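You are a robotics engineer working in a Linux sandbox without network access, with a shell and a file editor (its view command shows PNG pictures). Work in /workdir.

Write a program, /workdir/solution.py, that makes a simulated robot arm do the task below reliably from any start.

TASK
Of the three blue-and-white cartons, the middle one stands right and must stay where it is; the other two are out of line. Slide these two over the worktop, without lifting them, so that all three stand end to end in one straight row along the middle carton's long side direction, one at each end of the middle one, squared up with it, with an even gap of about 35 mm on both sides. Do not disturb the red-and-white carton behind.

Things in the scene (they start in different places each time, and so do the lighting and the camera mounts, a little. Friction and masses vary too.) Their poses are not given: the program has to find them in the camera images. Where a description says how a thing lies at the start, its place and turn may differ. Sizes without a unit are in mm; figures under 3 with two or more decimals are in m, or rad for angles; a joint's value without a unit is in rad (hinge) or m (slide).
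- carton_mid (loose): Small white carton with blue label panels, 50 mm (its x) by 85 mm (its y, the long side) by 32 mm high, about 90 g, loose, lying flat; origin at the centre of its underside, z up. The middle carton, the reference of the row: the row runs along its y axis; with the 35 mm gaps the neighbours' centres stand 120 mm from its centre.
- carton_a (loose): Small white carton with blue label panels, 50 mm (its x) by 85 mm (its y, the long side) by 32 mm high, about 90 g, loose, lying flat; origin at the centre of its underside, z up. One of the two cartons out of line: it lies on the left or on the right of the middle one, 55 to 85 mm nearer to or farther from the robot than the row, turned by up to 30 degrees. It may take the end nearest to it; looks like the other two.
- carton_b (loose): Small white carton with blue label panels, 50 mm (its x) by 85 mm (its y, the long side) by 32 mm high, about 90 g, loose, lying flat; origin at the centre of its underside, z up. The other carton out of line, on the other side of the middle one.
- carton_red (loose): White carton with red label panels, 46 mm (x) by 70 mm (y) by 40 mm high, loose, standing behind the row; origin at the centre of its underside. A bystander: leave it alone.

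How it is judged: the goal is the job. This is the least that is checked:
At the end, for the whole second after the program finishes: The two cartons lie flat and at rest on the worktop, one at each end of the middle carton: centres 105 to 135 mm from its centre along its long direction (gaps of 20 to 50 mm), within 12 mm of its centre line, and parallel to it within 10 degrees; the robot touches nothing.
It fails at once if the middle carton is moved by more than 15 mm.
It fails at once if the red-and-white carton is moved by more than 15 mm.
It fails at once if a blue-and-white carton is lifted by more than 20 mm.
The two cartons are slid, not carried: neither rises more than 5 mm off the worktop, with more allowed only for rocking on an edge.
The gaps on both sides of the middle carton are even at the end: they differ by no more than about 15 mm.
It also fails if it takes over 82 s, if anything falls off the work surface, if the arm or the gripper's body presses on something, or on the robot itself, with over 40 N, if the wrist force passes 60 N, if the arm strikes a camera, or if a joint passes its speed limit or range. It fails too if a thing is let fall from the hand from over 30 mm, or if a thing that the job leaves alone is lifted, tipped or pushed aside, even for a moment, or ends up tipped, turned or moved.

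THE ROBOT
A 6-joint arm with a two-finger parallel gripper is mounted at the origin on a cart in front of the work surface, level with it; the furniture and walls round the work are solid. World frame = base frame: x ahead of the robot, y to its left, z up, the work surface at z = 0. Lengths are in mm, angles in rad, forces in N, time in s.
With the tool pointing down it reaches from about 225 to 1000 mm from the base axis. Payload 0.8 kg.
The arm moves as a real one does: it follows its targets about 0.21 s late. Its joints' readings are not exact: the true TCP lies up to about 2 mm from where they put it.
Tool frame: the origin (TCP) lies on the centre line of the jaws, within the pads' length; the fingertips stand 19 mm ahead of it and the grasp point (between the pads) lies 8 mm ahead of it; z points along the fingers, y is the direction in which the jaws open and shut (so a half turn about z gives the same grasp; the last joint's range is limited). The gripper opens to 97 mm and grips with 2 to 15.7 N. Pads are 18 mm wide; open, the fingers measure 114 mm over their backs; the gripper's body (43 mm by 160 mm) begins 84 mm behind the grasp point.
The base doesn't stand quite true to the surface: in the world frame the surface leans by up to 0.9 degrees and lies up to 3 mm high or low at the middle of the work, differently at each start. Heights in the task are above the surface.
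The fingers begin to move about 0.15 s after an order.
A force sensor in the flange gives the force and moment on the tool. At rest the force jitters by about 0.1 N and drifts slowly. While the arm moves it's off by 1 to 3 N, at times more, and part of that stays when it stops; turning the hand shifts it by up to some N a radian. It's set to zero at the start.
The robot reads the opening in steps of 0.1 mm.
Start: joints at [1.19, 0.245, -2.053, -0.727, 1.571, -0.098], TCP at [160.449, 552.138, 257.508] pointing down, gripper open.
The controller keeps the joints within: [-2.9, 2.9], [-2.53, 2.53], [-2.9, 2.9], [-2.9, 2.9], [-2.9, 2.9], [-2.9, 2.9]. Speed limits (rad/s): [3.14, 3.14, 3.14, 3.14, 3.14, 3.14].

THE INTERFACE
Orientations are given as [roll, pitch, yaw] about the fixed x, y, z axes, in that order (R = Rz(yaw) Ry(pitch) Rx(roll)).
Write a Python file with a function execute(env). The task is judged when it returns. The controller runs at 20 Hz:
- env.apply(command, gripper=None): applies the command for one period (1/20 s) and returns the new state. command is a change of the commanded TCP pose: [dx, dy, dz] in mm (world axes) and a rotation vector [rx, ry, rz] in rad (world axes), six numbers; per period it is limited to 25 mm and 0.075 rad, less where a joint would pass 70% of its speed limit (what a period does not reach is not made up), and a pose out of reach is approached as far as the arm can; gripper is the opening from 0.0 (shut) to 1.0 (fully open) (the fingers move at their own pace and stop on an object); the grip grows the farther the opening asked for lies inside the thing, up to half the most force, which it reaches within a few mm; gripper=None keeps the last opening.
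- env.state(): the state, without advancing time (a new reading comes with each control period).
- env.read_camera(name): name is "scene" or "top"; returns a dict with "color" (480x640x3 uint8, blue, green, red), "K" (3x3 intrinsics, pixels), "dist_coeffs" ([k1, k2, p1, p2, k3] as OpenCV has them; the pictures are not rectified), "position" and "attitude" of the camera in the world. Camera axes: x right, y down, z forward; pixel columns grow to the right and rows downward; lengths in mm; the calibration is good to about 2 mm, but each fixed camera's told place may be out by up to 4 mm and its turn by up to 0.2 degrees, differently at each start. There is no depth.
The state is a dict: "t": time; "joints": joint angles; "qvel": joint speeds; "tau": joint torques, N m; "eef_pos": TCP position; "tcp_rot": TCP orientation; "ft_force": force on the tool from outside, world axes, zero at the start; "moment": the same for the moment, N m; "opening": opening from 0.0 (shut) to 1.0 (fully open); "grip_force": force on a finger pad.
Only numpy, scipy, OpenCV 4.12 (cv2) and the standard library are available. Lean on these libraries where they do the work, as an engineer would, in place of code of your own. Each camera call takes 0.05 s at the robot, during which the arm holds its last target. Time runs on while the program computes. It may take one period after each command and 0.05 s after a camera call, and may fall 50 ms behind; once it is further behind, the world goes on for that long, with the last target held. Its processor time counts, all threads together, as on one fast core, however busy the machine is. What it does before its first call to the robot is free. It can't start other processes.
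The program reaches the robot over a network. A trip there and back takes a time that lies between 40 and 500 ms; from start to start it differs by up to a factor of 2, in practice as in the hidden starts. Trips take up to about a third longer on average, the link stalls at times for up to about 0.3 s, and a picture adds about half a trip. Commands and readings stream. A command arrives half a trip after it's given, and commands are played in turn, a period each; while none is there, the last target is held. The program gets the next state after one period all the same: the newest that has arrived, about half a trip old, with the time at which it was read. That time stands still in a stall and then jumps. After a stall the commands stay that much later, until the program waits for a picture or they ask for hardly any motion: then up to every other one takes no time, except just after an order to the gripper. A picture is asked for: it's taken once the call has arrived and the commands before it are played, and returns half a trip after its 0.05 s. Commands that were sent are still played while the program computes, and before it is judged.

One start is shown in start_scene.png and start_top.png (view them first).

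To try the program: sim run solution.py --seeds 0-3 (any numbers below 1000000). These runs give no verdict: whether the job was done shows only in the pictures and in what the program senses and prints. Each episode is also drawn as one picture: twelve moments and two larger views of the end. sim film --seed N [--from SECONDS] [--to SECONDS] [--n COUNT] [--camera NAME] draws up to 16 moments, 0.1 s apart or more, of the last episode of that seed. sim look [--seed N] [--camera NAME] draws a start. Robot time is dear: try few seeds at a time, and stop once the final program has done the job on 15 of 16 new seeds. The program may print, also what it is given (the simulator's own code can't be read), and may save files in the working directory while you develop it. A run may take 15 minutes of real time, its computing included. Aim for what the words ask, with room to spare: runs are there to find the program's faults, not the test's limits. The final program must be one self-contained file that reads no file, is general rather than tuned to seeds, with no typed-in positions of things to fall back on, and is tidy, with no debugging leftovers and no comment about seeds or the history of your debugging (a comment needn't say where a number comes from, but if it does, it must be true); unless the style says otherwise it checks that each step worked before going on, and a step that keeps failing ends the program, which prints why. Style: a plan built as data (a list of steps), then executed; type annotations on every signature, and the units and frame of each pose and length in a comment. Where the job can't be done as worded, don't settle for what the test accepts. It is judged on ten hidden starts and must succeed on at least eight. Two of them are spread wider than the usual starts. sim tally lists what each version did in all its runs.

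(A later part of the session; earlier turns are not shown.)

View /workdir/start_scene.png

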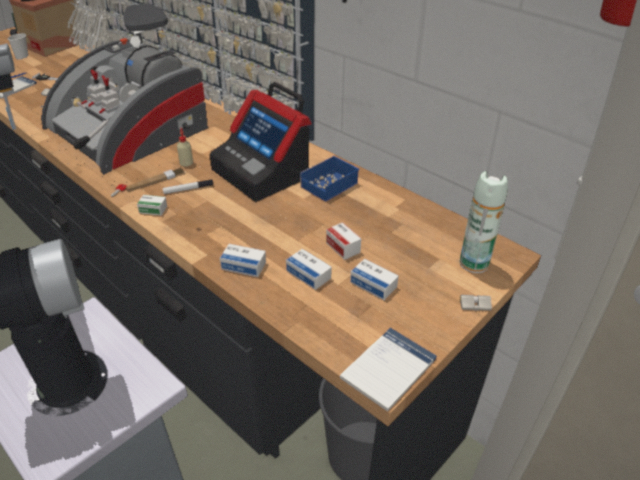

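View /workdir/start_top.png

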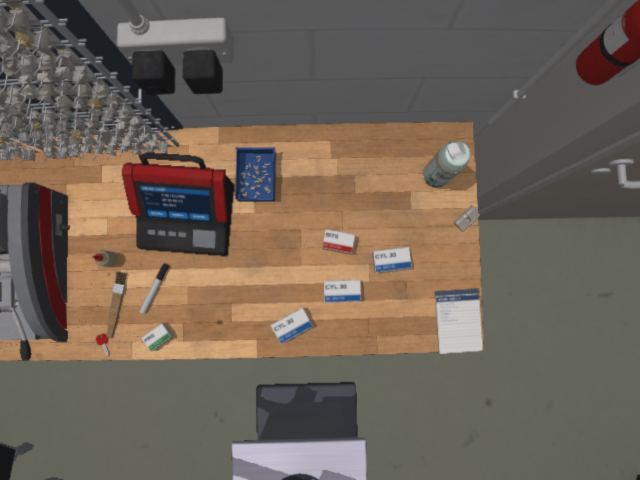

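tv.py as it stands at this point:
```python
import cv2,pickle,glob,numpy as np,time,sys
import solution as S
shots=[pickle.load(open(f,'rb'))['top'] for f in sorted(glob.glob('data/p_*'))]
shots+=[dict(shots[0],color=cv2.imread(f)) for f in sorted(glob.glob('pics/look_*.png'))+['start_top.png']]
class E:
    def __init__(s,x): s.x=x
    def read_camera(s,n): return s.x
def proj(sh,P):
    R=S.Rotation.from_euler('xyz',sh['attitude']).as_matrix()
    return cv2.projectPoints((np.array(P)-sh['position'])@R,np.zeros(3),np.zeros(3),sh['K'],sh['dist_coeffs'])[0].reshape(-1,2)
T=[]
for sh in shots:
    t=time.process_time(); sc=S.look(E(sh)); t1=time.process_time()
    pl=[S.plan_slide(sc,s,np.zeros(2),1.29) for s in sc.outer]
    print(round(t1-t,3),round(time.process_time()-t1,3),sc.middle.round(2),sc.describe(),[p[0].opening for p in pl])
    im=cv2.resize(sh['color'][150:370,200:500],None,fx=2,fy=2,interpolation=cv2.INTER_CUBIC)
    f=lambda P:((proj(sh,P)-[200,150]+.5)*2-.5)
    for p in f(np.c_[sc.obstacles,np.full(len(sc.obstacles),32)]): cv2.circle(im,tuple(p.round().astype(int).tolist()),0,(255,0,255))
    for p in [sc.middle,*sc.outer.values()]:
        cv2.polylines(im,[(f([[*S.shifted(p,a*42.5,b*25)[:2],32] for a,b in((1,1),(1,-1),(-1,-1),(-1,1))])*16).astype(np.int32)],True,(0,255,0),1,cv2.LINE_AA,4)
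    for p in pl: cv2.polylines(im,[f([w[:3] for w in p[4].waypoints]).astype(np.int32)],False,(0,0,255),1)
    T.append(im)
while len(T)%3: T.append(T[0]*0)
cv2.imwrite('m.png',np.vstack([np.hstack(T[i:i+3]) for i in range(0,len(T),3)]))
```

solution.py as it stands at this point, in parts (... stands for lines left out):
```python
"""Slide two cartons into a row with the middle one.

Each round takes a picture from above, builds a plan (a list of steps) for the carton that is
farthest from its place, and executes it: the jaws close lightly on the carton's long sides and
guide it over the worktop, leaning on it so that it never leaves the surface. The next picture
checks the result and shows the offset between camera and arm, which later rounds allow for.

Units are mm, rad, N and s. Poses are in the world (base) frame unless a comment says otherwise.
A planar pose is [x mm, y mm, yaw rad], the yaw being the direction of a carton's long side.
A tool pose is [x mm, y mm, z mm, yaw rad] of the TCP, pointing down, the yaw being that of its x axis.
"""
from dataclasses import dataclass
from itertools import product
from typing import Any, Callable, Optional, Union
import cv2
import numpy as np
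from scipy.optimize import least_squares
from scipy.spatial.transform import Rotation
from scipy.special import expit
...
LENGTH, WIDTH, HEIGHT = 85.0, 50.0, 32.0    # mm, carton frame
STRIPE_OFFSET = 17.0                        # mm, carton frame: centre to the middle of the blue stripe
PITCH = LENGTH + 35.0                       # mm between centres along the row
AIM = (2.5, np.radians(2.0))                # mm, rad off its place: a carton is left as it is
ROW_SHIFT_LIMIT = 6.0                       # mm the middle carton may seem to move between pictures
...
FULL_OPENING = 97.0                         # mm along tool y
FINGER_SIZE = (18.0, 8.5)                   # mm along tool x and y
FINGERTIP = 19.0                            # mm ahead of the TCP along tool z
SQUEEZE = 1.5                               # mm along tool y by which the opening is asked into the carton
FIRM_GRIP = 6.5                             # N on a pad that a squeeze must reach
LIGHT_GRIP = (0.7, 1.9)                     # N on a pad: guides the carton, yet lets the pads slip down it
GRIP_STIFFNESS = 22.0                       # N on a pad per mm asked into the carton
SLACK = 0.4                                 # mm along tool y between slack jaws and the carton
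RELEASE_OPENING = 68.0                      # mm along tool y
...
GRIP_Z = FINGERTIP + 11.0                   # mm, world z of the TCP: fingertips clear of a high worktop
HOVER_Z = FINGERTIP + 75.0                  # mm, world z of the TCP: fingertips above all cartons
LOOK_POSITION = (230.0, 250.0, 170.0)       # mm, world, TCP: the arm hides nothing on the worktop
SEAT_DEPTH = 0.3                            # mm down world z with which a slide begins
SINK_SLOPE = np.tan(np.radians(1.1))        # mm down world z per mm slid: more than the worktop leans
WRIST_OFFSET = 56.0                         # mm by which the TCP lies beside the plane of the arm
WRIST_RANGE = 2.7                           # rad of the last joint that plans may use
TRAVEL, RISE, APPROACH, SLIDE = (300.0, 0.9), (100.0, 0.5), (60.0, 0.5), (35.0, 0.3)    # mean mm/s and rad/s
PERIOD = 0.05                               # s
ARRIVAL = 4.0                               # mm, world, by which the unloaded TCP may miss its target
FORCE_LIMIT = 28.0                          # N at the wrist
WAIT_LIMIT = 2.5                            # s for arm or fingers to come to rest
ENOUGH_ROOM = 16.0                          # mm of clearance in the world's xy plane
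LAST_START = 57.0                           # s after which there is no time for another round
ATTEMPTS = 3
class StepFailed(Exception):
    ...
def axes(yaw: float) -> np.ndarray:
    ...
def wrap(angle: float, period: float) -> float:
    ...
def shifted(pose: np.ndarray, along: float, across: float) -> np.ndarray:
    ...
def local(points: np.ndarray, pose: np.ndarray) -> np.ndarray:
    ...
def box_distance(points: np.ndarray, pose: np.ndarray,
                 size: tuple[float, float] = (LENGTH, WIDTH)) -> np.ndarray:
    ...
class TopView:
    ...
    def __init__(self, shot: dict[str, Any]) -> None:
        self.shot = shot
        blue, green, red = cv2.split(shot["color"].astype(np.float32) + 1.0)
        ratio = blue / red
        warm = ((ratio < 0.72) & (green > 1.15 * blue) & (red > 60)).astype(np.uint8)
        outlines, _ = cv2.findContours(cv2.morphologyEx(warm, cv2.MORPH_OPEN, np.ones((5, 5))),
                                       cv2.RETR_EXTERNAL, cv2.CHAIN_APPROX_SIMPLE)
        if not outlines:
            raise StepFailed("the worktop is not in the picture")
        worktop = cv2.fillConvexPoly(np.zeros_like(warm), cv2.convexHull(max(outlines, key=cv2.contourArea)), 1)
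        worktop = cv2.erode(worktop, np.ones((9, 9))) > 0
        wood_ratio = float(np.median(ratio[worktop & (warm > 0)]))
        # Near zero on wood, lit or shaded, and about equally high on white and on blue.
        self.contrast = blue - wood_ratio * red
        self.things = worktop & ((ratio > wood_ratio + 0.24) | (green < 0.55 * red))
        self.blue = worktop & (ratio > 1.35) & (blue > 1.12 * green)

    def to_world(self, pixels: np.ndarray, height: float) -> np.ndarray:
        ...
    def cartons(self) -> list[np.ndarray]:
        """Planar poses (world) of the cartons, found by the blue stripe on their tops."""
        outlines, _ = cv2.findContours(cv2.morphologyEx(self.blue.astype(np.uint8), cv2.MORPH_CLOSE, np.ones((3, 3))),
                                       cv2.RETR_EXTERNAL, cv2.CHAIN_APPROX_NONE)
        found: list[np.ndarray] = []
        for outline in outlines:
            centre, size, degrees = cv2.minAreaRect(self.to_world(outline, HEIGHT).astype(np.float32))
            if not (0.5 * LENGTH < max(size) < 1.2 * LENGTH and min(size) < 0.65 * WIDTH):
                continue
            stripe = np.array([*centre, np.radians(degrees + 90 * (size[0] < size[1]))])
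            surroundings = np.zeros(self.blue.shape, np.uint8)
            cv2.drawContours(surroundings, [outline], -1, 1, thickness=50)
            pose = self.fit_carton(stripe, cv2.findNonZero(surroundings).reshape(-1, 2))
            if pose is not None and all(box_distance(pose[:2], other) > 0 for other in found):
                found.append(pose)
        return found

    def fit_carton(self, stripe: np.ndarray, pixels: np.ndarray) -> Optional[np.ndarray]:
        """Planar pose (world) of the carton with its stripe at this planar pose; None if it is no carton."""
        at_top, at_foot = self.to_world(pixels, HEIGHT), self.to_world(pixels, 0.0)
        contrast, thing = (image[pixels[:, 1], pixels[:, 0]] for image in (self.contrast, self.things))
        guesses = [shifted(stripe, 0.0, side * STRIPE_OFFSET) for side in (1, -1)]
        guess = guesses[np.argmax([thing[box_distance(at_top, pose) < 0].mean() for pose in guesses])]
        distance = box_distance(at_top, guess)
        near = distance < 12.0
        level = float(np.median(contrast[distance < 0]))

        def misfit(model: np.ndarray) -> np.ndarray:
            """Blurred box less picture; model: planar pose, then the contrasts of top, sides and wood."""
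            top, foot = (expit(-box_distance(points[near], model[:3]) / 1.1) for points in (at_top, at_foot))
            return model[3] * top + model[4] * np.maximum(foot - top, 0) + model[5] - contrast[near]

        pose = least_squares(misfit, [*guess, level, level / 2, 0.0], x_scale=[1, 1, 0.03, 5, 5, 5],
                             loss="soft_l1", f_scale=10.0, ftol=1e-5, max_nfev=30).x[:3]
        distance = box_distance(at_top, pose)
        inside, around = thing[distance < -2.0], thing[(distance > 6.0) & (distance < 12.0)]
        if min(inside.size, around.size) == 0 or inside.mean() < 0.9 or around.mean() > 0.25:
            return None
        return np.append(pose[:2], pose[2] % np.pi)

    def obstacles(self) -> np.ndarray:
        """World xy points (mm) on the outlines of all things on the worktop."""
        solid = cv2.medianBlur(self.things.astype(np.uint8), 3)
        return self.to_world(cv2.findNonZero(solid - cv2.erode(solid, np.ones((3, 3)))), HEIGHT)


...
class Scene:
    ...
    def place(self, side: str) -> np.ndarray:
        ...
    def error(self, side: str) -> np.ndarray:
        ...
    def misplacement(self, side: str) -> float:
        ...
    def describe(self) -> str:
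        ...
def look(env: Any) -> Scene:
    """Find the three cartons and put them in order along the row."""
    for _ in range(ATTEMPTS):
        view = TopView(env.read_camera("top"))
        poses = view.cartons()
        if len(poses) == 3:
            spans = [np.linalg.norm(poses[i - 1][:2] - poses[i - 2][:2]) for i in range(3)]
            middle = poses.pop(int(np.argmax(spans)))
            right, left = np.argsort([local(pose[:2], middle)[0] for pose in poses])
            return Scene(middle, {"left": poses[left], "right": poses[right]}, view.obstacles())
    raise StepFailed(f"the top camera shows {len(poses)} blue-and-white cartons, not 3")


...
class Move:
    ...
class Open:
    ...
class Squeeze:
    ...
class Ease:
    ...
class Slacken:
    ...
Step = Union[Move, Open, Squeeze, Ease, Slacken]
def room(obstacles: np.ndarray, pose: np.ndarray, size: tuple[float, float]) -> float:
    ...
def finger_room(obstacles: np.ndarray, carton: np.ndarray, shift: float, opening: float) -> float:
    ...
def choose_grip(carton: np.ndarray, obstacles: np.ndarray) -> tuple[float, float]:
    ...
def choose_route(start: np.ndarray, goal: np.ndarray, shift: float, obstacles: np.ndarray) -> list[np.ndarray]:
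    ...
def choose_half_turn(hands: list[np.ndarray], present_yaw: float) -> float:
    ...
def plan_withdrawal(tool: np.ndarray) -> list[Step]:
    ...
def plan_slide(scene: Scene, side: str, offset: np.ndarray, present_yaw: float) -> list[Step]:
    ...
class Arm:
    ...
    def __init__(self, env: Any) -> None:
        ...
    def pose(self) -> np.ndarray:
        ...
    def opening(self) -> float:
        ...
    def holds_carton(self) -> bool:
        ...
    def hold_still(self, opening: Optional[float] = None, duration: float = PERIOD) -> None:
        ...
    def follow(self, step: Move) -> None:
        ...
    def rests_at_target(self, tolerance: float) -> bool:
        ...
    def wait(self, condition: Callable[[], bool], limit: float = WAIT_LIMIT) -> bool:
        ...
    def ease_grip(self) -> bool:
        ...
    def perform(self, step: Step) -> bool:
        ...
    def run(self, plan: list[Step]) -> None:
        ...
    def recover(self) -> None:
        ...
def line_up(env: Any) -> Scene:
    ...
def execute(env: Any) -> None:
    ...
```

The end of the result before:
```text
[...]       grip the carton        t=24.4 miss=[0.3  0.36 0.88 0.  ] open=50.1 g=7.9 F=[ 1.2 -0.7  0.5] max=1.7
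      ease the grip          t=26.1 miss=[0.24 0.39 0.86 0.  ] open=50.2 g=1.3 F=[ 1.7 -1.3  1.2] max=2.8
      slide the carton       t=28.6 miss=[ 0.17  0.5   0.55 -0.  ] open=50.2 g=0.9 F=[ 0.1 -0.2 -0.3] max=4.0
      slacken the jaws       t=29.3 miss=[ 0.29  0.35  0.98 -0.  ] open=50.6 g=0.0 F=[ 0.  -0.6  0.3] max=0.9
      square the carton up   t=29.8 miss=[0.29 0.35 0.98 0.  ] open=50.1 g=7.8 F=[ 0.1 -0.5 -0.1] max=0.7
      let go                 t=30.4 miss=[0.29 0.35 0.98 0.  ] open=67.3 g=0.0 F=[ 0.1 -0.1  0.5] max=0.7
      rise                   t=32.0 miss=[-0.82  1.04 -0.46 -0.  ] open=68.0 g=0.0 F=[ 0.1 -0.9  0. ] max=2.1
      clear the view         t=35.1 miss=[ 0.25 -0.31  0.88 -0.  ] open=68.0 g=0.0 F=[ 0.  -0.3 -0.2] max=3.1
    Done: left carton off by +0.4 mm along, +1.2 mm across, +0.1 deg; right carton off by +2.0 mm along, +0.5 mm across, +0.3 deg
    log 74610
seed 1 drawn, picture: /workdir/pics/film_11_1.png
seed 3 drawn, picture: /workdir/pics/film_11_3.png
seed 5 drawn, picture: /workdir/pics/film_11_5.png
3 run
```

```bash
cd /workdir; sim film --seed 5 --from 21 --to 30 --n 6 --camera top; sim film --seed 5 --from 21 --to 30 --n 6 --camera scene; ls -t pics | head -2
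cat > can.py <<'E'
import pickle,numpy as np,cv2,solution as S
log,shots,sc=pickle.load(open('data/r_31432.pkl','rb'))
a=cv2.resize(shots[-1]['color'][225:300,260:440],None,fx=9,fy=9,interpolation=cv2.INTER_NEAREST)
class E:
    def read_camera(s,n): return shots[-1]
s=S.look(E())
def proj(sh,P):
    R=S.Rotation.from_euler('xyz',sh['attitude']).as_matrix()
    return cv2.projectPoints((np.array(P)-sh['position'])@R,np.zeros(3),np.zeros(3),sh['K'],sh['dist_coeffs'])[0].reshape(-1,2)
out=[]
for sh in (shots[-1],sc):
    u,v=np.meshgrid(np.linspace(202.5,-202.5,1620),np.linspace(-50,50,400))
    P=s.middle[:2]+np.c_[u.ravel(),v.ravel()]@S.axes(s.middle[2])
    m=proj(sh,np.c_[P,np.full(len(P),32)]).reshape(400,1620,2).astype(np.float32)
    im=cv2.remap(sh['color'],m,None,cv2.INTER_CUBIC)
    for c in (330,810,1290): cv2.rectangle(im,(c-170,100),(c+170,300),(0,255,0))
    out.append(im)
cv2.imwrite('z.png',np.vstack([a]+out))
E
python3 can.py
```

View /workdir/z.png

```text
picture: /workdir/pics/part_0_5.png
picture: /workdir/pics/part_1_5.png
part_1_5.png
part_0_5.png
```

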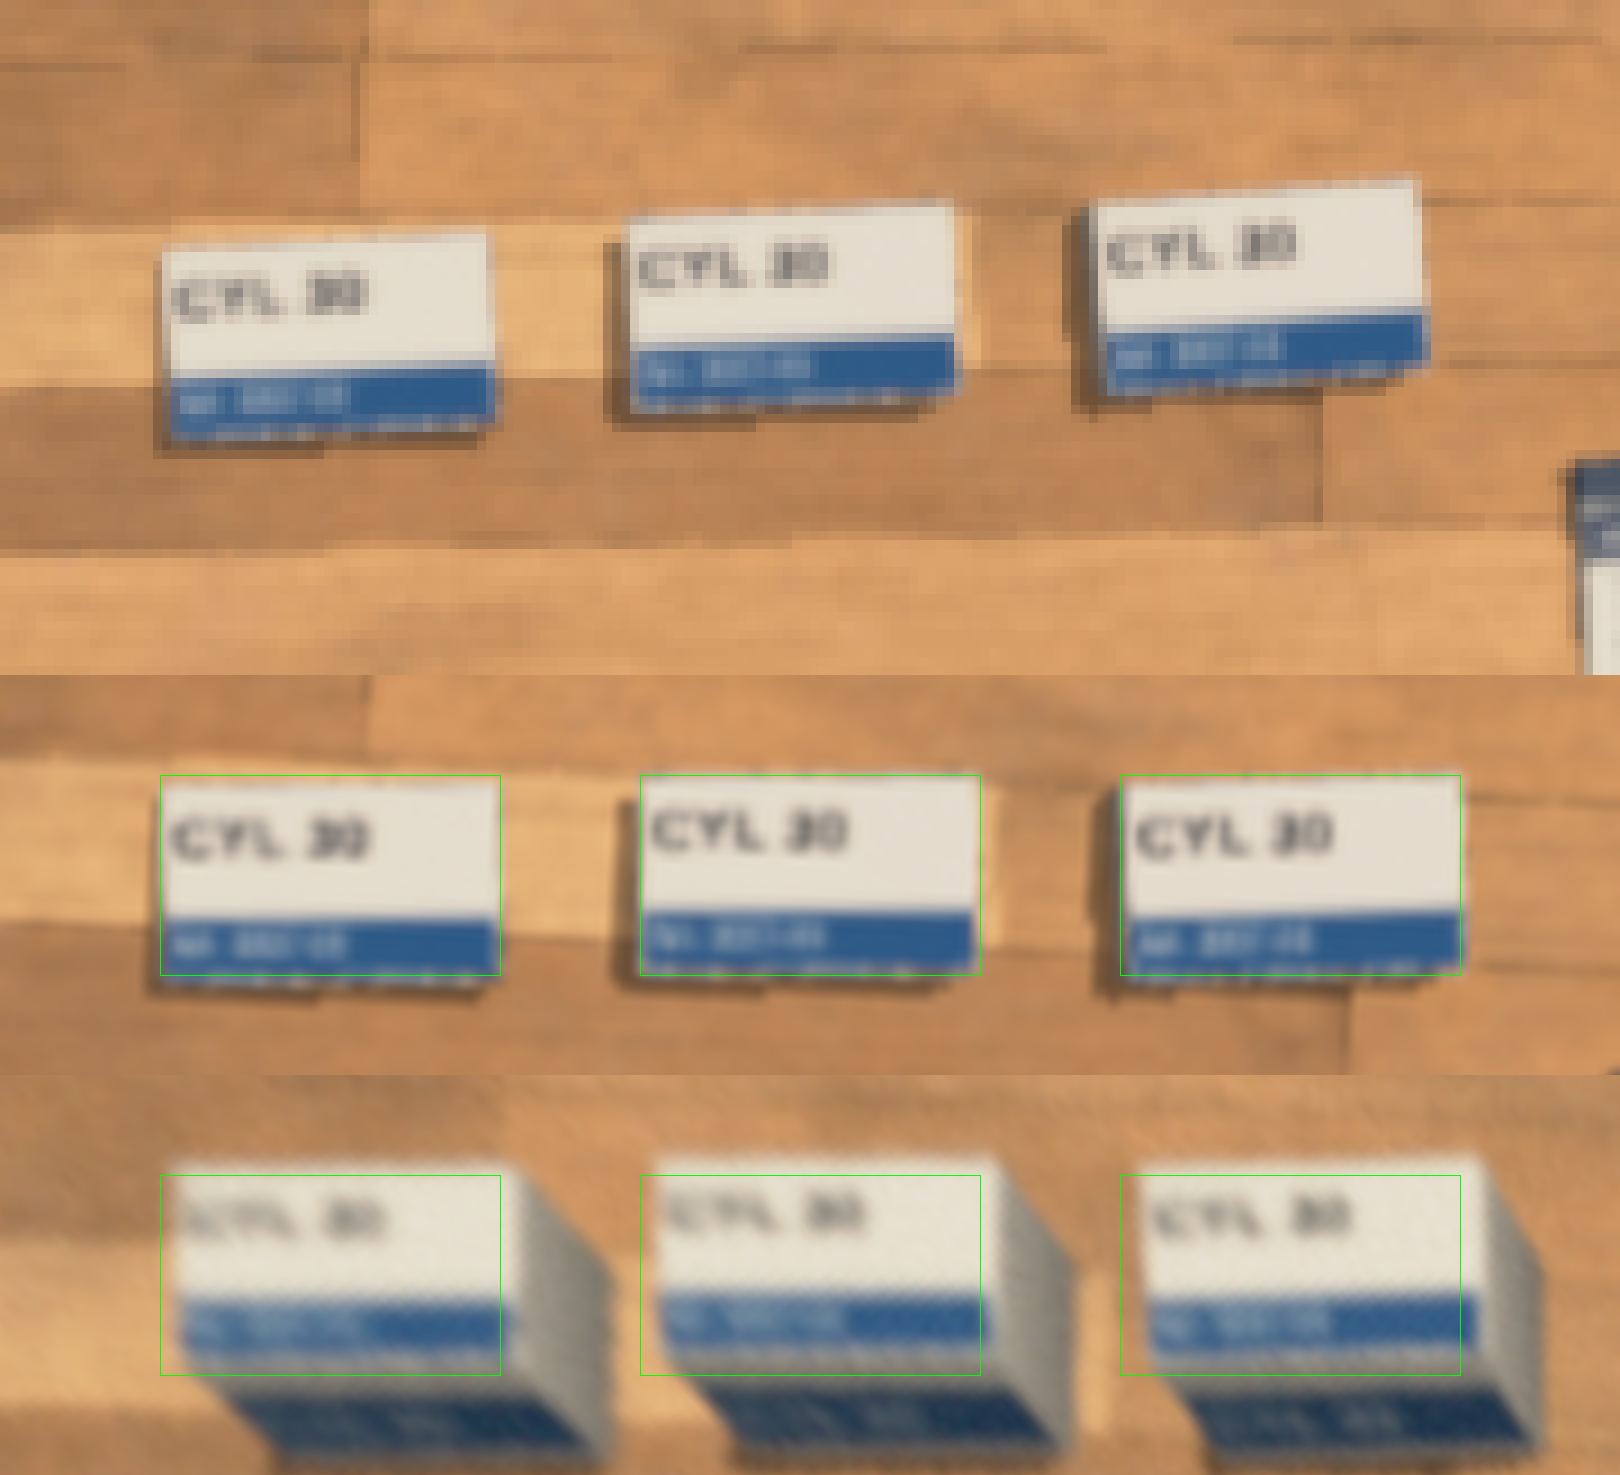

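View /workdir/pics/part_0_5.png

```bash
cd /workdir; for s in $(seq 10 33); do sim look --seed $s --camera top >/dev/null; done; ls pics | tr '\n' ' '; sed -i "s/sorted(glob.glob('pics\/look_\*.png'))/sorted(glob.glob('pics\/look_*.png'),key=lambda f:int(f[10:-4]))/; s/^while len(T)%3.*/T=[cv2.resize(t,None,fx=.6,fy=.6,interpolation=cv2.INTER_AREA) for t in T[10:35]]/; s/T\[i:i+3\]) for i in range(0,len(T),3)/T[i:i+5]) for i in range(0,len(T),5)/" tv.py; python3 tv.py
```

View /workdir/m.png

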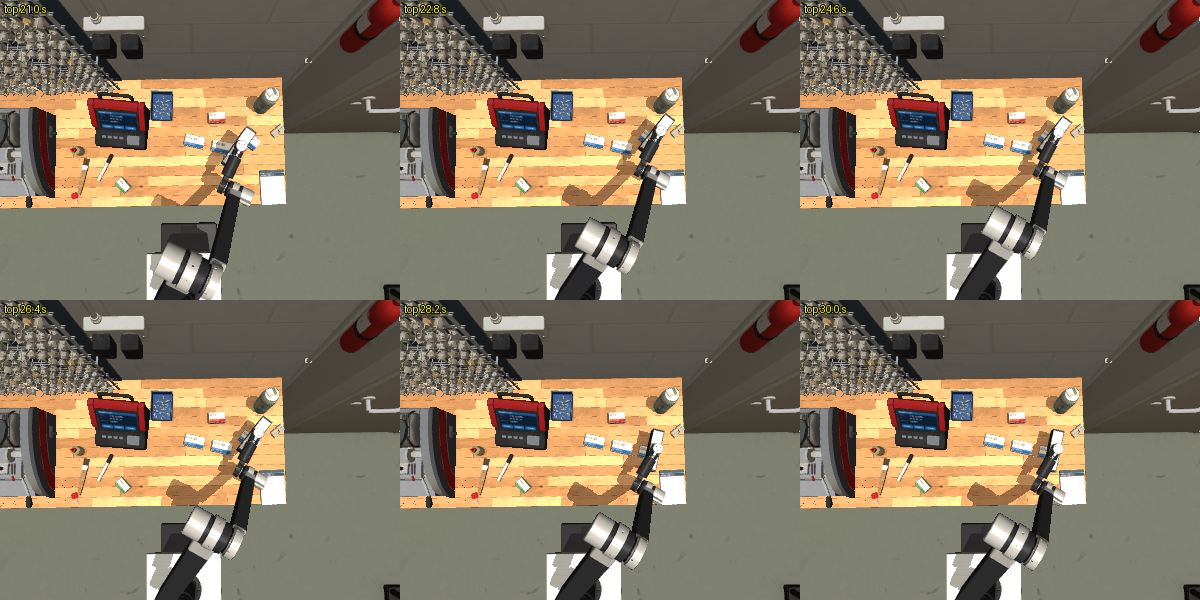

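```text
film_11_1.png film_11_3.png film_11_5.png film_5_0.png film_6_1.png film_8_1.png film_8_2.png look_1.png look_10.png look_11.png look_12.png look_13.png look_14.png look_15.png look_16.png look_17.png look_18.png look_19.png look_2.png look_20.png look_21.png look_22.png look_23.png look_24.png look_25.png look_26.png look_27.png look_28.png look_29.png look_3.png look_30.png look_4.png look_5.png look_6.png look_7.png look_8.png look_9.png part_0_5.png part_1_5.png 0.036 0.026 [ 539.86 -123.32    1.6 ] left carton off by +9.2 mm along, +77.4 mm across, -5.2 deg; right carton off by -23.7 mm along, -68.7 mm across, +2.4 deg [82.0, 82.0]
Traceback (most recent call last):
  File "/workdir/tv.py", line 21, in <module>
    for p in pl: cv2.polylines(im,[f([w[:3] for w in p[4].waypoints]).astype(np.int32)],False,(0,0,255),1)
                                                     ^^^^^^^^^^^^^^
AttributeError: 'Ease' object has no attribute 'waypoints'
```

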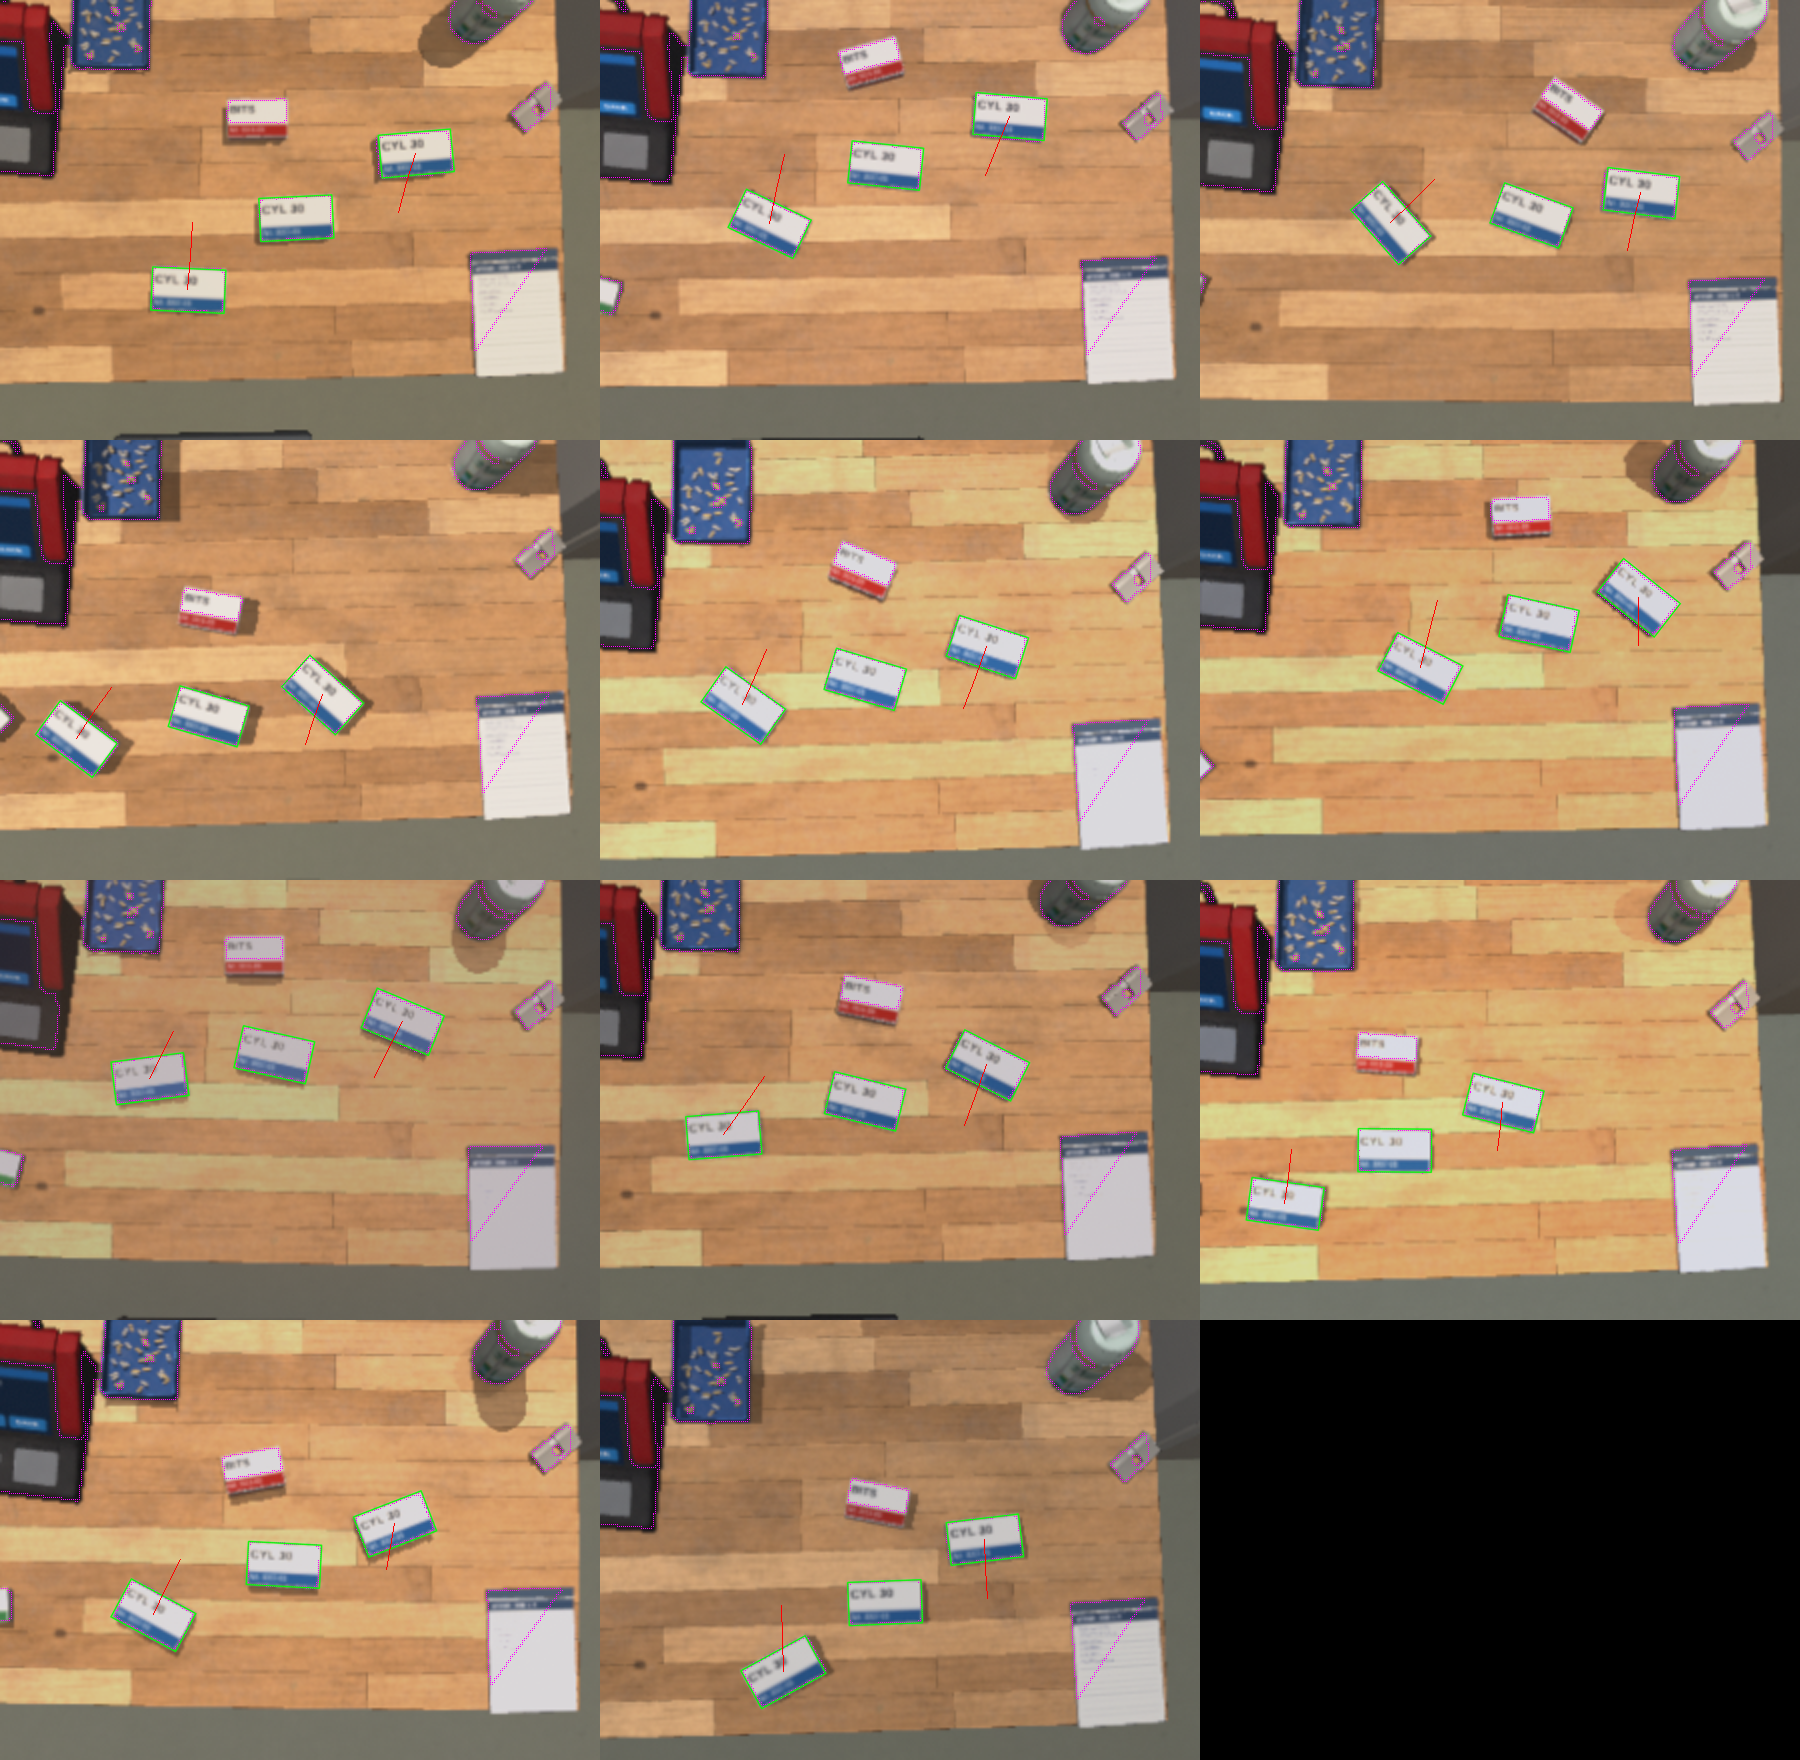

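```bash
cd /workdir; sed -i 's/p\[4\].waypoints/p[5].waypoints/' tv.py; python3 tv.py | sed 's/carton off by//g; s/ mm//g'
```

View /workdir/m.png

```text
0.047 0.031 [ 539.86 -123.32    1.6 ] left  +9.2 along, +77.4 across, -5.2 deg; right  -23.7 along, -68.7 across, +2.4 deg [82.0, 82.0]
0.085 0.032 [ 612.57 -104.54    1.45] left  +9.1 along, +82.6 across, -19.4 deg; right  -20.9 along, -73.4 across, +0.9 deg [82.0, 82.0]
0.083 0.033 [ 574.4  -145.62    1.22] left  +31.4 along, +64.9 across, -28.4 deg; right  +7.8 along, -68.8 across, +13.0 deg [82.0, 82.0]
0.09 0.032 [486.74 -11.38   1.26] left  +23.4 along, +70.1 across, -20.1 deg; right  -2.4 along, -61.9 across, -25.6 deg [82.0, 82.0]
0.094 0.031 [516.   -86.81   1.26] left  +7.2 along, +69.7 across, -18.5 deg; right  -5.6 along, -76.6 across, -1.4 deg [82.0, 82.0]
0.06 0.033 [ 579.24 -173.87    1.33] left  +3.4 along, +80.8 across, -14.5 deg; right  +12.3 along, -54.8 across, -25.8 deg [82.0, 82.0]
0.053 0.036 [590.81 -98.75   1.33] left  +14.9 along, +59.0 across, +20.0 deg; right  -17.9 along, -70.6 across, -9.5 deg [82.0, 82.0]
0.088 0.033 [536.85 -86.97   1.31] left  +30.1 along, +77.2 across, +18.3 deg; right  -8.8 along, -74.5 across, -13.0 deg [82.0, 82.0]
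0.045 0.03 [481.46  -4.23   1.54] left  +7.0 along, +63.0 across, -7.4 deg; right  -5.7 along, -56.0 across, -13.7 deg [82.0, 82.0]
0.07 0.03 [ 509.16 -108.27    1.5 ] left  +28.2 along, +66.1 across, -25.1 deg; right  -6.9 along, -54.1 across, +24.0 deg [82.0, 82.0]
0.05 0.033 [ 550.34 -149.64    1.29] left  -7.9 along, +69.4 across, +19.4 deg; right  +11.4 along, -63.8 across, -9.3 deg [82.0, 82.0]
0.082 0.032 [445.86 -74.62   1.2 ] left  +32.1 along, +81.4 across, -21.5 deg; right  -4.0 along, -79.2 across, +0.8 deg [82.0, 82.0]
0.094 0.033 [596.41 -57.77   1.25] left  -3.2 along, +74.1 across, +2.2 deg; right  +8.2 along, -75.3 across, -21.9 deg [82.0, 82.0]
0.038 0.03 [484.8  -47.67   1.32] left  +31.5 along, +82.3 across, +17.9 deg; right  +9.6 along, -77.6 across, -28.4 deg [82.0, 82.0]
0.088 0.029 [466.23 -75.82   1.57] left  +15.3 along, +70.0 across, +12.4 deg; right  -5.7 along, -66.8 across, -24.8 deg [82.0, 82.0]
0.047 0.032 [ 550.07 -123.79    1.23] left  -2.3 along, +70.7 across, -8.7 deg; right  +8.8 along, -66.2 across, +19.8 deg [82.0, 82.0]
0.097 0.031 [510.24 -66.61   1.34] left  -11.9 along, +67.8 across, +11.0 deg; right  +5.6 along, -54.2 across, +20.4 deg [82.0, 82.0]
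0.052 0.029 [510.78 -21.1    1.37] left  +8.0 along, +79.9 across, +6.2 deg; right  -25.1 along, -73.2 across, +5.8 deg [82.0, 82.0]
0.094 0.032 [527.4  -53.46   1.24] left  +11.4 along, +58.8 across, +4.3 deg; right  -17.0 along, -65.1 across, +13.6 deg [82.0, 82.0]
0.082 0.033 [ 525.2  -130.77    1.25] left  +18.3 along, +73.9 across, +2.0 deg; right  +9.0 along, -60.5 across, -3.8 deg [82.0, 82.0]
0.054 0.031 [559.11 -59.48   1.43] left  -9.0 along, +74.2 across, -13.0 deg; right  -6.4 along, -70.9 across, +27.9 deg [82.0, 82.0]
0.085 0.032 [458.09 -72.11   1.21] left  +30.5 along, +68.1 across, +10.1 deg; right  +1.7 along, -77.2 across, -21.9 deg [82.0, 82.0]
0.1 0.032 [ 532.69 -152.68    1.45] left  +29.4 along, +70.9 across, +19.3 deg; right  -3.0 along, -54.9 across, -25.5 deg [82.0, 82.0]
0.052 0.031 [480.38 -26.76   1.22] left  +25.6 along, +67.5 across, -8.6 deg; right  -5.3 along, -71.1 across, -16.0 deg [82.0, 82.0]
0.041 0.033 [621.27 -95.2    1.4 ] left  +13.9 along, +70.6 across, -5.1 deg; right  +4.2 along, -73.1 across, -23.4 deg [82.0, 82.0]
0.054 0.031 [ 512.07 -109.85    1.33] left  -3.7 along, +83.4 across, +16.5 deg; right  -13.6 along, -56.6 across, +23.9 deg [82.0, 82.0]
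0.05 0.03 [451.58 -91.49   1.49] left  +12.8 along, +63.6 across, -19.2 deg; right  -16.8 along, -67.4 across, -9.1 deg [82.0, 82.0]
0.09 0.033 [604.49 -78.84   1.31] left  +21.0 along, +59.9 across, -18.3 deg; right  +11.3 along, -60.4 across, -17.3 deg [82.0, 82.0]
0.089 0.031 [437.19  26.69   1.24] left  +5.3 along, +84.0 across, +18.3 deg; right  +2.3 along, -68.5 across, +25.9 deg [82.0, 82.0]
0.099 0.032 [ 508.4  -159.44    1.31] left  -10.9 along, +80.2 across, -6.9 deg; right  -15.3 along, -54.7 across, +6.7 deg [82.0, 82.0]
0.088 0.029 [446.05 -28.18   1.42] left  +25.8 along, +64.0 across, +8.2 deg; right  -1.9 along, -63.7 across, -22.4 deg [82.0, 82.0]
0.076 0.031 [580.16 -21.52   1.39] left  -10.2 along, +66.4 across, -18.4 deg; right  -11.0 along, -77.4 across, +27.6 deg [82.0, 82.0]
0.08 0.03 [467.48 -52.95   1.34] left  +32.0 along, +66.6 across, +9.6 deg; right  -6.8 along, -74.5 across, +2.4 deg [82.0, 82.0]
0.069 0.034 [ 596.31 -122.27    1.31] left  +3.4 along, +68.9 across, +2.5 deg; right  -5.4 along, -59.1 across, -25.6 deg [82.0, 82.0]
0.09 0.03 [ 465.34 -108.76    1.59] left  +0.8 along, +76.3 across, +26.6 deg; right  +1.2 along, -68.8 across, +4.6 deg [82.0, 82.0]
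```

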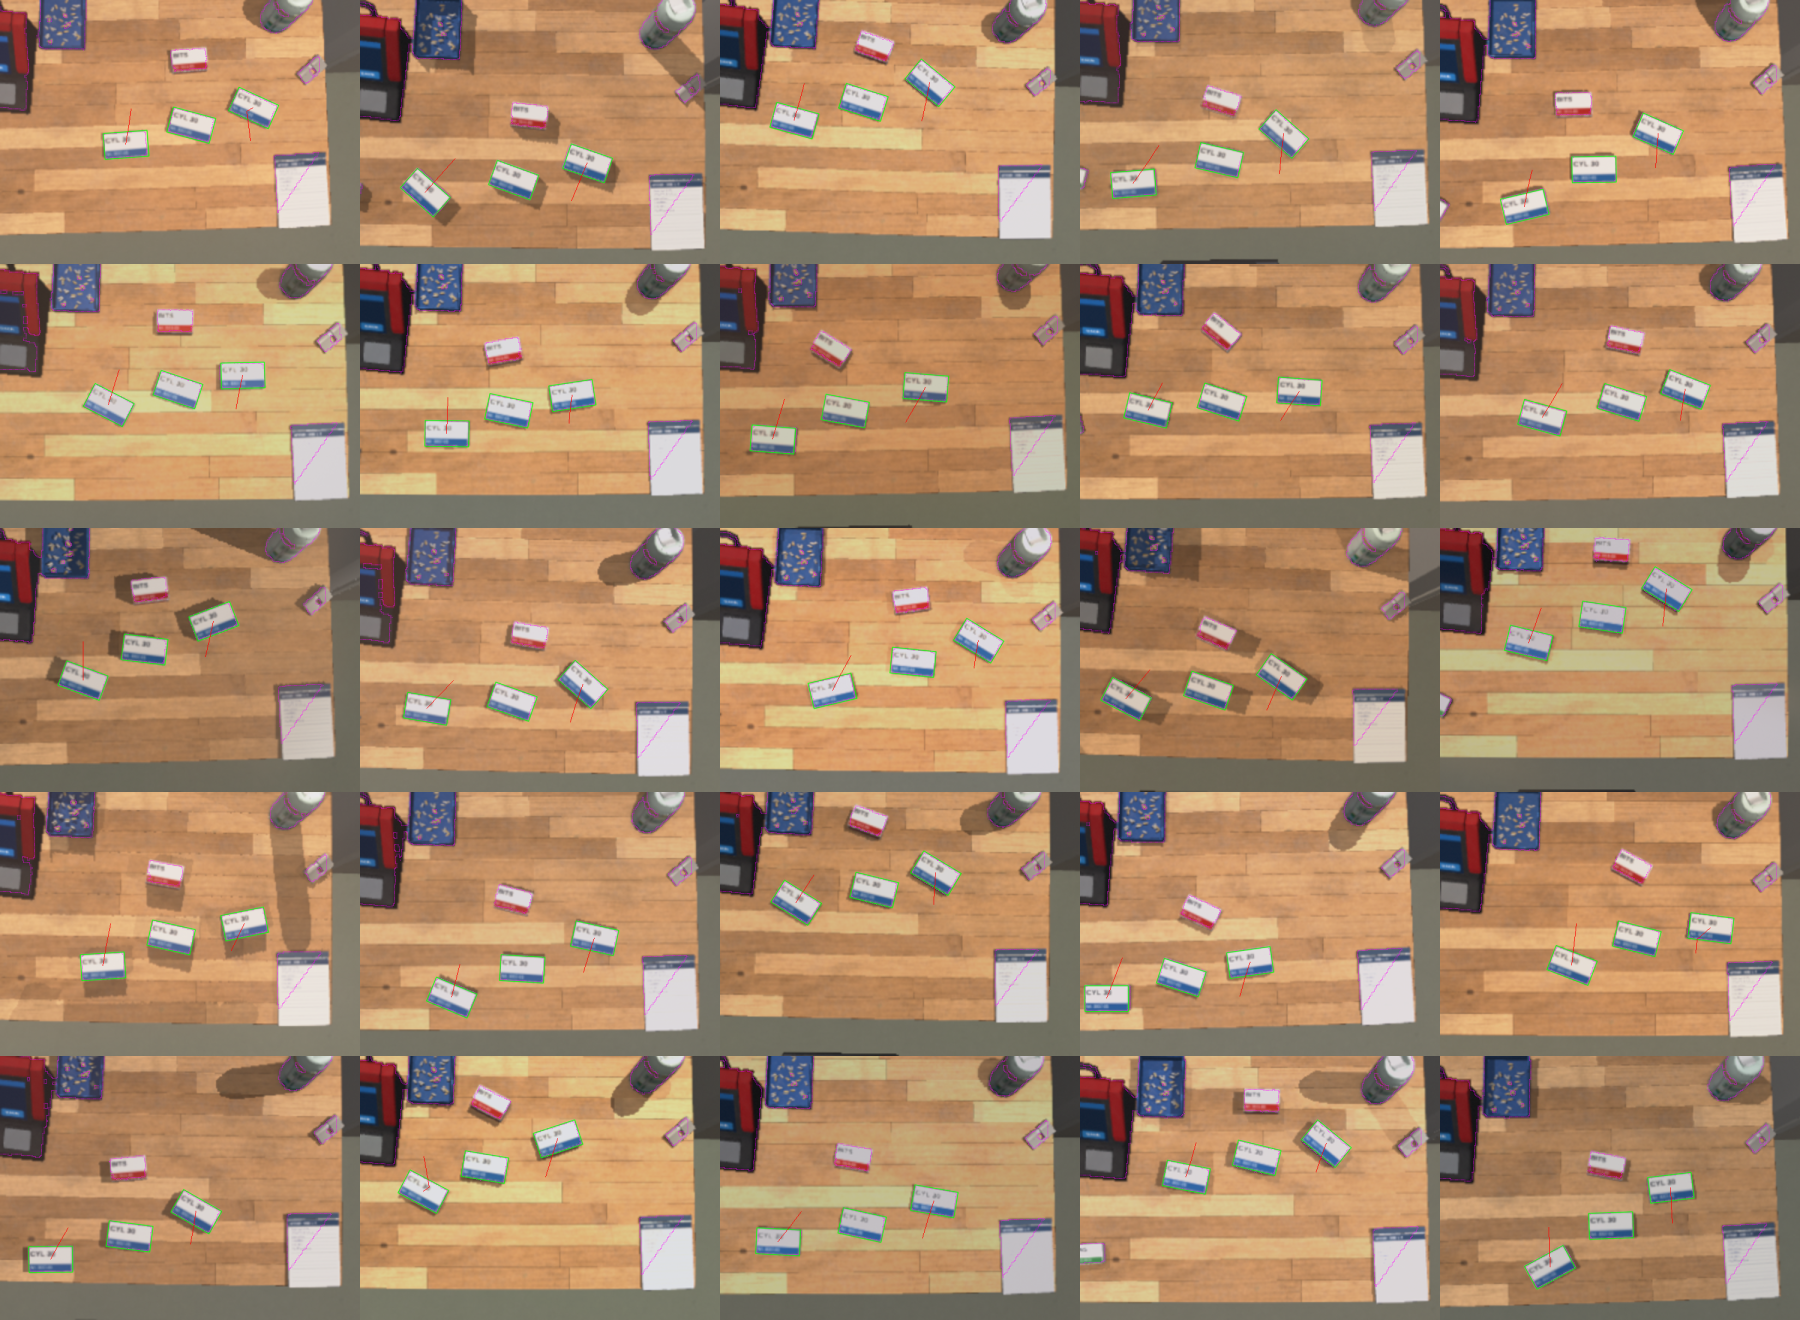

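```bash
cd /workdir; cat > st.py <<'E'
import cv2,pickle,glob,numpy as np,solution as S
shots=[pickle.load(open(f,'rb'))['top'] for f in sorted(glob.glob('data/p_*'))]
shots+=[dict(shots[0],color=cv2.imread(f'pics/look_{i}.png')) for i in range(1,31)]
class E:
    def __init__(s,x): s.x=x
    def read_camera(s,n): return s.x
ref=[S.look(E(s)) for s in shots]
for i,sc in enumerate(ref):
    for side,p in sc.outer.items():
        d=S.box_distance(sc.obstacles,p); m=(d>7)&(d<18)
        if m.any(): print(i,side,np.sort(d[m]).round(1)[[0,-1]],m.sum())
V={'dark':lambda c:c*.6,'bright':lambda c:c*1.25,'warm':lambda c:c*[.88,1,1.08],'cold':lambda c:c*[1.12,1,.92],'haze':lambda c:c*.8+30,'magenta':lambda c:c*[1.04,.92,1.04],'noise':lambda c:c+np.random.randn(*c.shape)*5,'blur':lambda c:cv2.GaussianBlur(c,(0,0),1)}
for n,f in V.items():
    bad=[];e=[];ph=0
    for i,(s,r) in enumerate(zip(shots,ref)):
        try:
            sc=S.look(E(dict(s,color=np.clip(f(s['color'].astype(float)),0,255).astype(np.uint8))))
            e+=[np.abs(sc.error(k)-r.error(k)) for k in r.outer]
            for p in sc.outer.values():
                d=S.box_distance(sc.obstacles,p); ph+=((d>11)&(d<16)).any()
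        except S.StepFailed as x: bad.append((i,str(x)[21]))
    print(n,bad,np.max(e,0).round(3),'phantom',ph)
log=pickle.load(open('data/r_74610.pkl','rb'))[0]
r=np.array([[l[3]['joints'][5]-(np.arctan2(*l[3]['eef_pos'][1::-1])-np.arcsin(56/np.hypot(*l[3]['eef_pos'][:2]))-l[3]['tcp_rot'][2]),*l[3]['joints']] for l in log]);print(r.min(0).round(2),r.max(0).round(2))
E
python3 st.py
```

```text
dark [(17, '4')] [0.161 0.174 0.001] phantom 0
bright [] [0.681 0.718 0.005] phantom 0
warm [(0, '0'), (1, '0'), (2, '0'), (3, '0'), (7, '0'), (10, '0'), (11, '0'), (12, '0'), (13, '0'), (14, '0'), (17, '0'), (18, '0'), (19, '0'), (20, '0'), (21, '0'), (23, '0'), (25, '0'), (27, '0'), (28, '0'), (29, '0'), (30, '0'), (31, '0'), (33, '0')] [0.18  0.144 0.002] phantom 0
cold [] [0.056 0.13  0.001] phantom 4
haze [(25, '4')] [0.23  0.604 0.002] phantom 0
magenta [] [0.126 0.156 0.001] phantom 0
noise [] [0.228 0.402 0.005] phantom 0
blur [] [0.505 1.101 0.007] phantom 0
[-0.   -0.56  0.04 -2.71 -1.36  1.57 -1.89] [-0.    1.19  0.81 -1.85 -0.73  1.57 -0.1 ]
```

```bash
cd /workdir; python3 - <<'E'
s=open('solution.py').read()
def rep(a,b):
    global s
    assert s.count(a)==1,a
    s=s.replace(a,b)
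rep('''        blue, green, red = cv2.split(shot["color"].astype(np.float32) + 1.0)
''','''        channels = cv2.split(shot["color"].astype(np.float32) + 1.0)
        whiteness = np.minimum.reduce(channels)
        whitest = whiteness >= np.percentile(whiteness, 99.5)
        blue, green, red = (channel * (220.0 / channel[whitest].mean()) for channel in channels)
''')
rep("(ratio < 0.72)","(ratio < 0.7)")
rep('''        worktop = cv2.erode(worktop, np.ones((9, 9))) > 0
        wood_ratio = float(np.median(ratio[worktop & (warm > 0)]))''','''        self.worktop = cv2.erode(worktop, np.ones((9, 9))) > 0
        wood_ratio = float(np.median(ratio[self.worktop & (warm > 0)]))''')
rep("self.things = worktop & ((ratio > wood_ratio + 0.24) | (green < 0.55 * red))","self.things = (ratio > (wood_ratio + 1.0) / 2) | (green < 0.55 * red)")
rep("self.blue = worktop & (ratio","self.blue = (worktop > 0) & (ratio")
rep('''"""Planar poses (world) of the cartons, found by the blue stripe on their tops."""''','''"""Planar poses (world) of the cartons, found by the blue stripe on their tops; best fit first."""''')
rep("        found: list[np.ndarray] = []\n","        fits = []\n")
rep('''            pose = self.fit_carton(stripe, cv2.findNonZero(surroundings).reshape(-1, 2))
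            if pose is not None and all(box_distance(pose[:2], other) > 0 for other in found):
''','''            fits.append(self.fit_carton(stripe, cv2.findNonZero(surroundings).reshape(-1, 2)))
        found: list[np.ndarray] = []
        for _, pose in sorted(filter(None, fits), key=lambda fit: fit[0]):
            if all(box_distance(pose[:2], other) > 0 for other in found):
''')
rep('''-> Optional[np.ndarray]:
        """Planar pose (world) of the carton with its stripe at this planar pose; None if it is no carton."""''','''-> Optional[tuple[float, np.ndarray]]:
        """Relative misfit and planar pose (world) of a carton with its stripe at this planar pose, if any."""''')
rep('''        pose = least_squares(misfit, [*guess, level, level / 2, 0.0], x_scale=[1, 1, 0.03, 5, 5, 5],
                             loss="soft_l1", f_scale=10.0, ftol=1e-5, max_nfev=30).x[:3]
''','''        fit = least_squares(misfit, [*guess, level, level / 2, 0.0], x_scale=[1, 1, 0.03, 5, 5, 5],
                            loss="soft_l1", f_scale=10.0, ftol=1e-5, max_nfev=30)
        pose = fit.x[:3]
''')
rep("around.mean() > 0.25:","around.mean() > 0.4:")
rep("        return np.append(pose[:2], pose[2] % np.pi)","        return float(fit.fun.std() / max(fit.x[3], 1.0)), np.append(pose[:2], pose[2] % np.pi)")
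rep("cv2.medianBlur(self.things.astype(np.uint8), 3)","cv2.medianBlur((self.things & self.worktop).astype(np.uint8), 3)")
rep('''        poses = view.cartons()
        if len(poses) == 3:
''','''        found = view.cartons()
        poses = [pose for pose in found if np.linalg.norm(pose[:2] - found[0][:2]) < 4 * PITCH][:3]
        if len(poses) == 3:
''')
rep("guide it over the worktop, leaning on it so that it never leaves the surface. The next picture","guide it over the worktop, sinking a little to keep it on the surface. The next picture")
open('solution.py','w').write(s)
E
cat >> st.py <<'E'
print([len(S.TopView(s).cartons()) for s in shots])
dev=[]
for sc in ref:
    for k in sc.outer:
        a,b,c=S.plan_slide(sc,k,np.zeros(2),1.3)[5].waypoints; dev.append(round(float(np.linalg.norm((b-(a+c)/2)[:2]))))
print(dev); print(ref[0].describe())
E
python3 st.py
```

```text
dark [] [0.083 0.1   0.001] phantom 0
bright [] [0.633 0.659 0.005] phantom 0
warm [] [0.026 0.028 0.001] phantom 0
cold [] [0.019 0.025 0.   ] phantom 0
haze [] [0.235 0.599 0.002] phantom 0
magenta [] [0.021 0.03  0.001] phantom 0
noise [] [0.306 0.533 0.006] phantom 0
blur [] [0.506 1.093 0.007] phantom 0
[-0.   -0.56  0.04 -2.71 -1.36  1.57 -1.89] [-0.    1.19  0.81 -1.85 -0.73  1.57 -0.1 ]
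[3, 3, 3, 3, 3, 3, 3, 3, 3, 3, 3, 3, 3, 3, 3, 3, 3, 3, 3, 3, 3, 3, 3, 3, 3, 3, 3, 3, 3, 3, 3, 3, 3, 3]
[0, 0, 0, 0, 0, 0, 0, 0, 0, 0, 0, 0, 0, 0, 0, 0, 0, 0, 0, 0, 0, 27, 0, 0, 0, 0, 0, 0, 0, 0, 0, 0, 0, 0, 0, 0, 0, 0, 0, 0, 0, 0, 0, 0, 0, 0, 0, 0, 0, 0, 0, 0, 0, 0, 0, 0, 0, 0, 0, 12, 0, 0, 28, 0, 0, 0, 0, 0]
left carton off by +9.2 mm along, +77.4 mm across, -5.2 deg; right carton off by -23.7 mm along, -68.7 mm across, +2.4 deg
```

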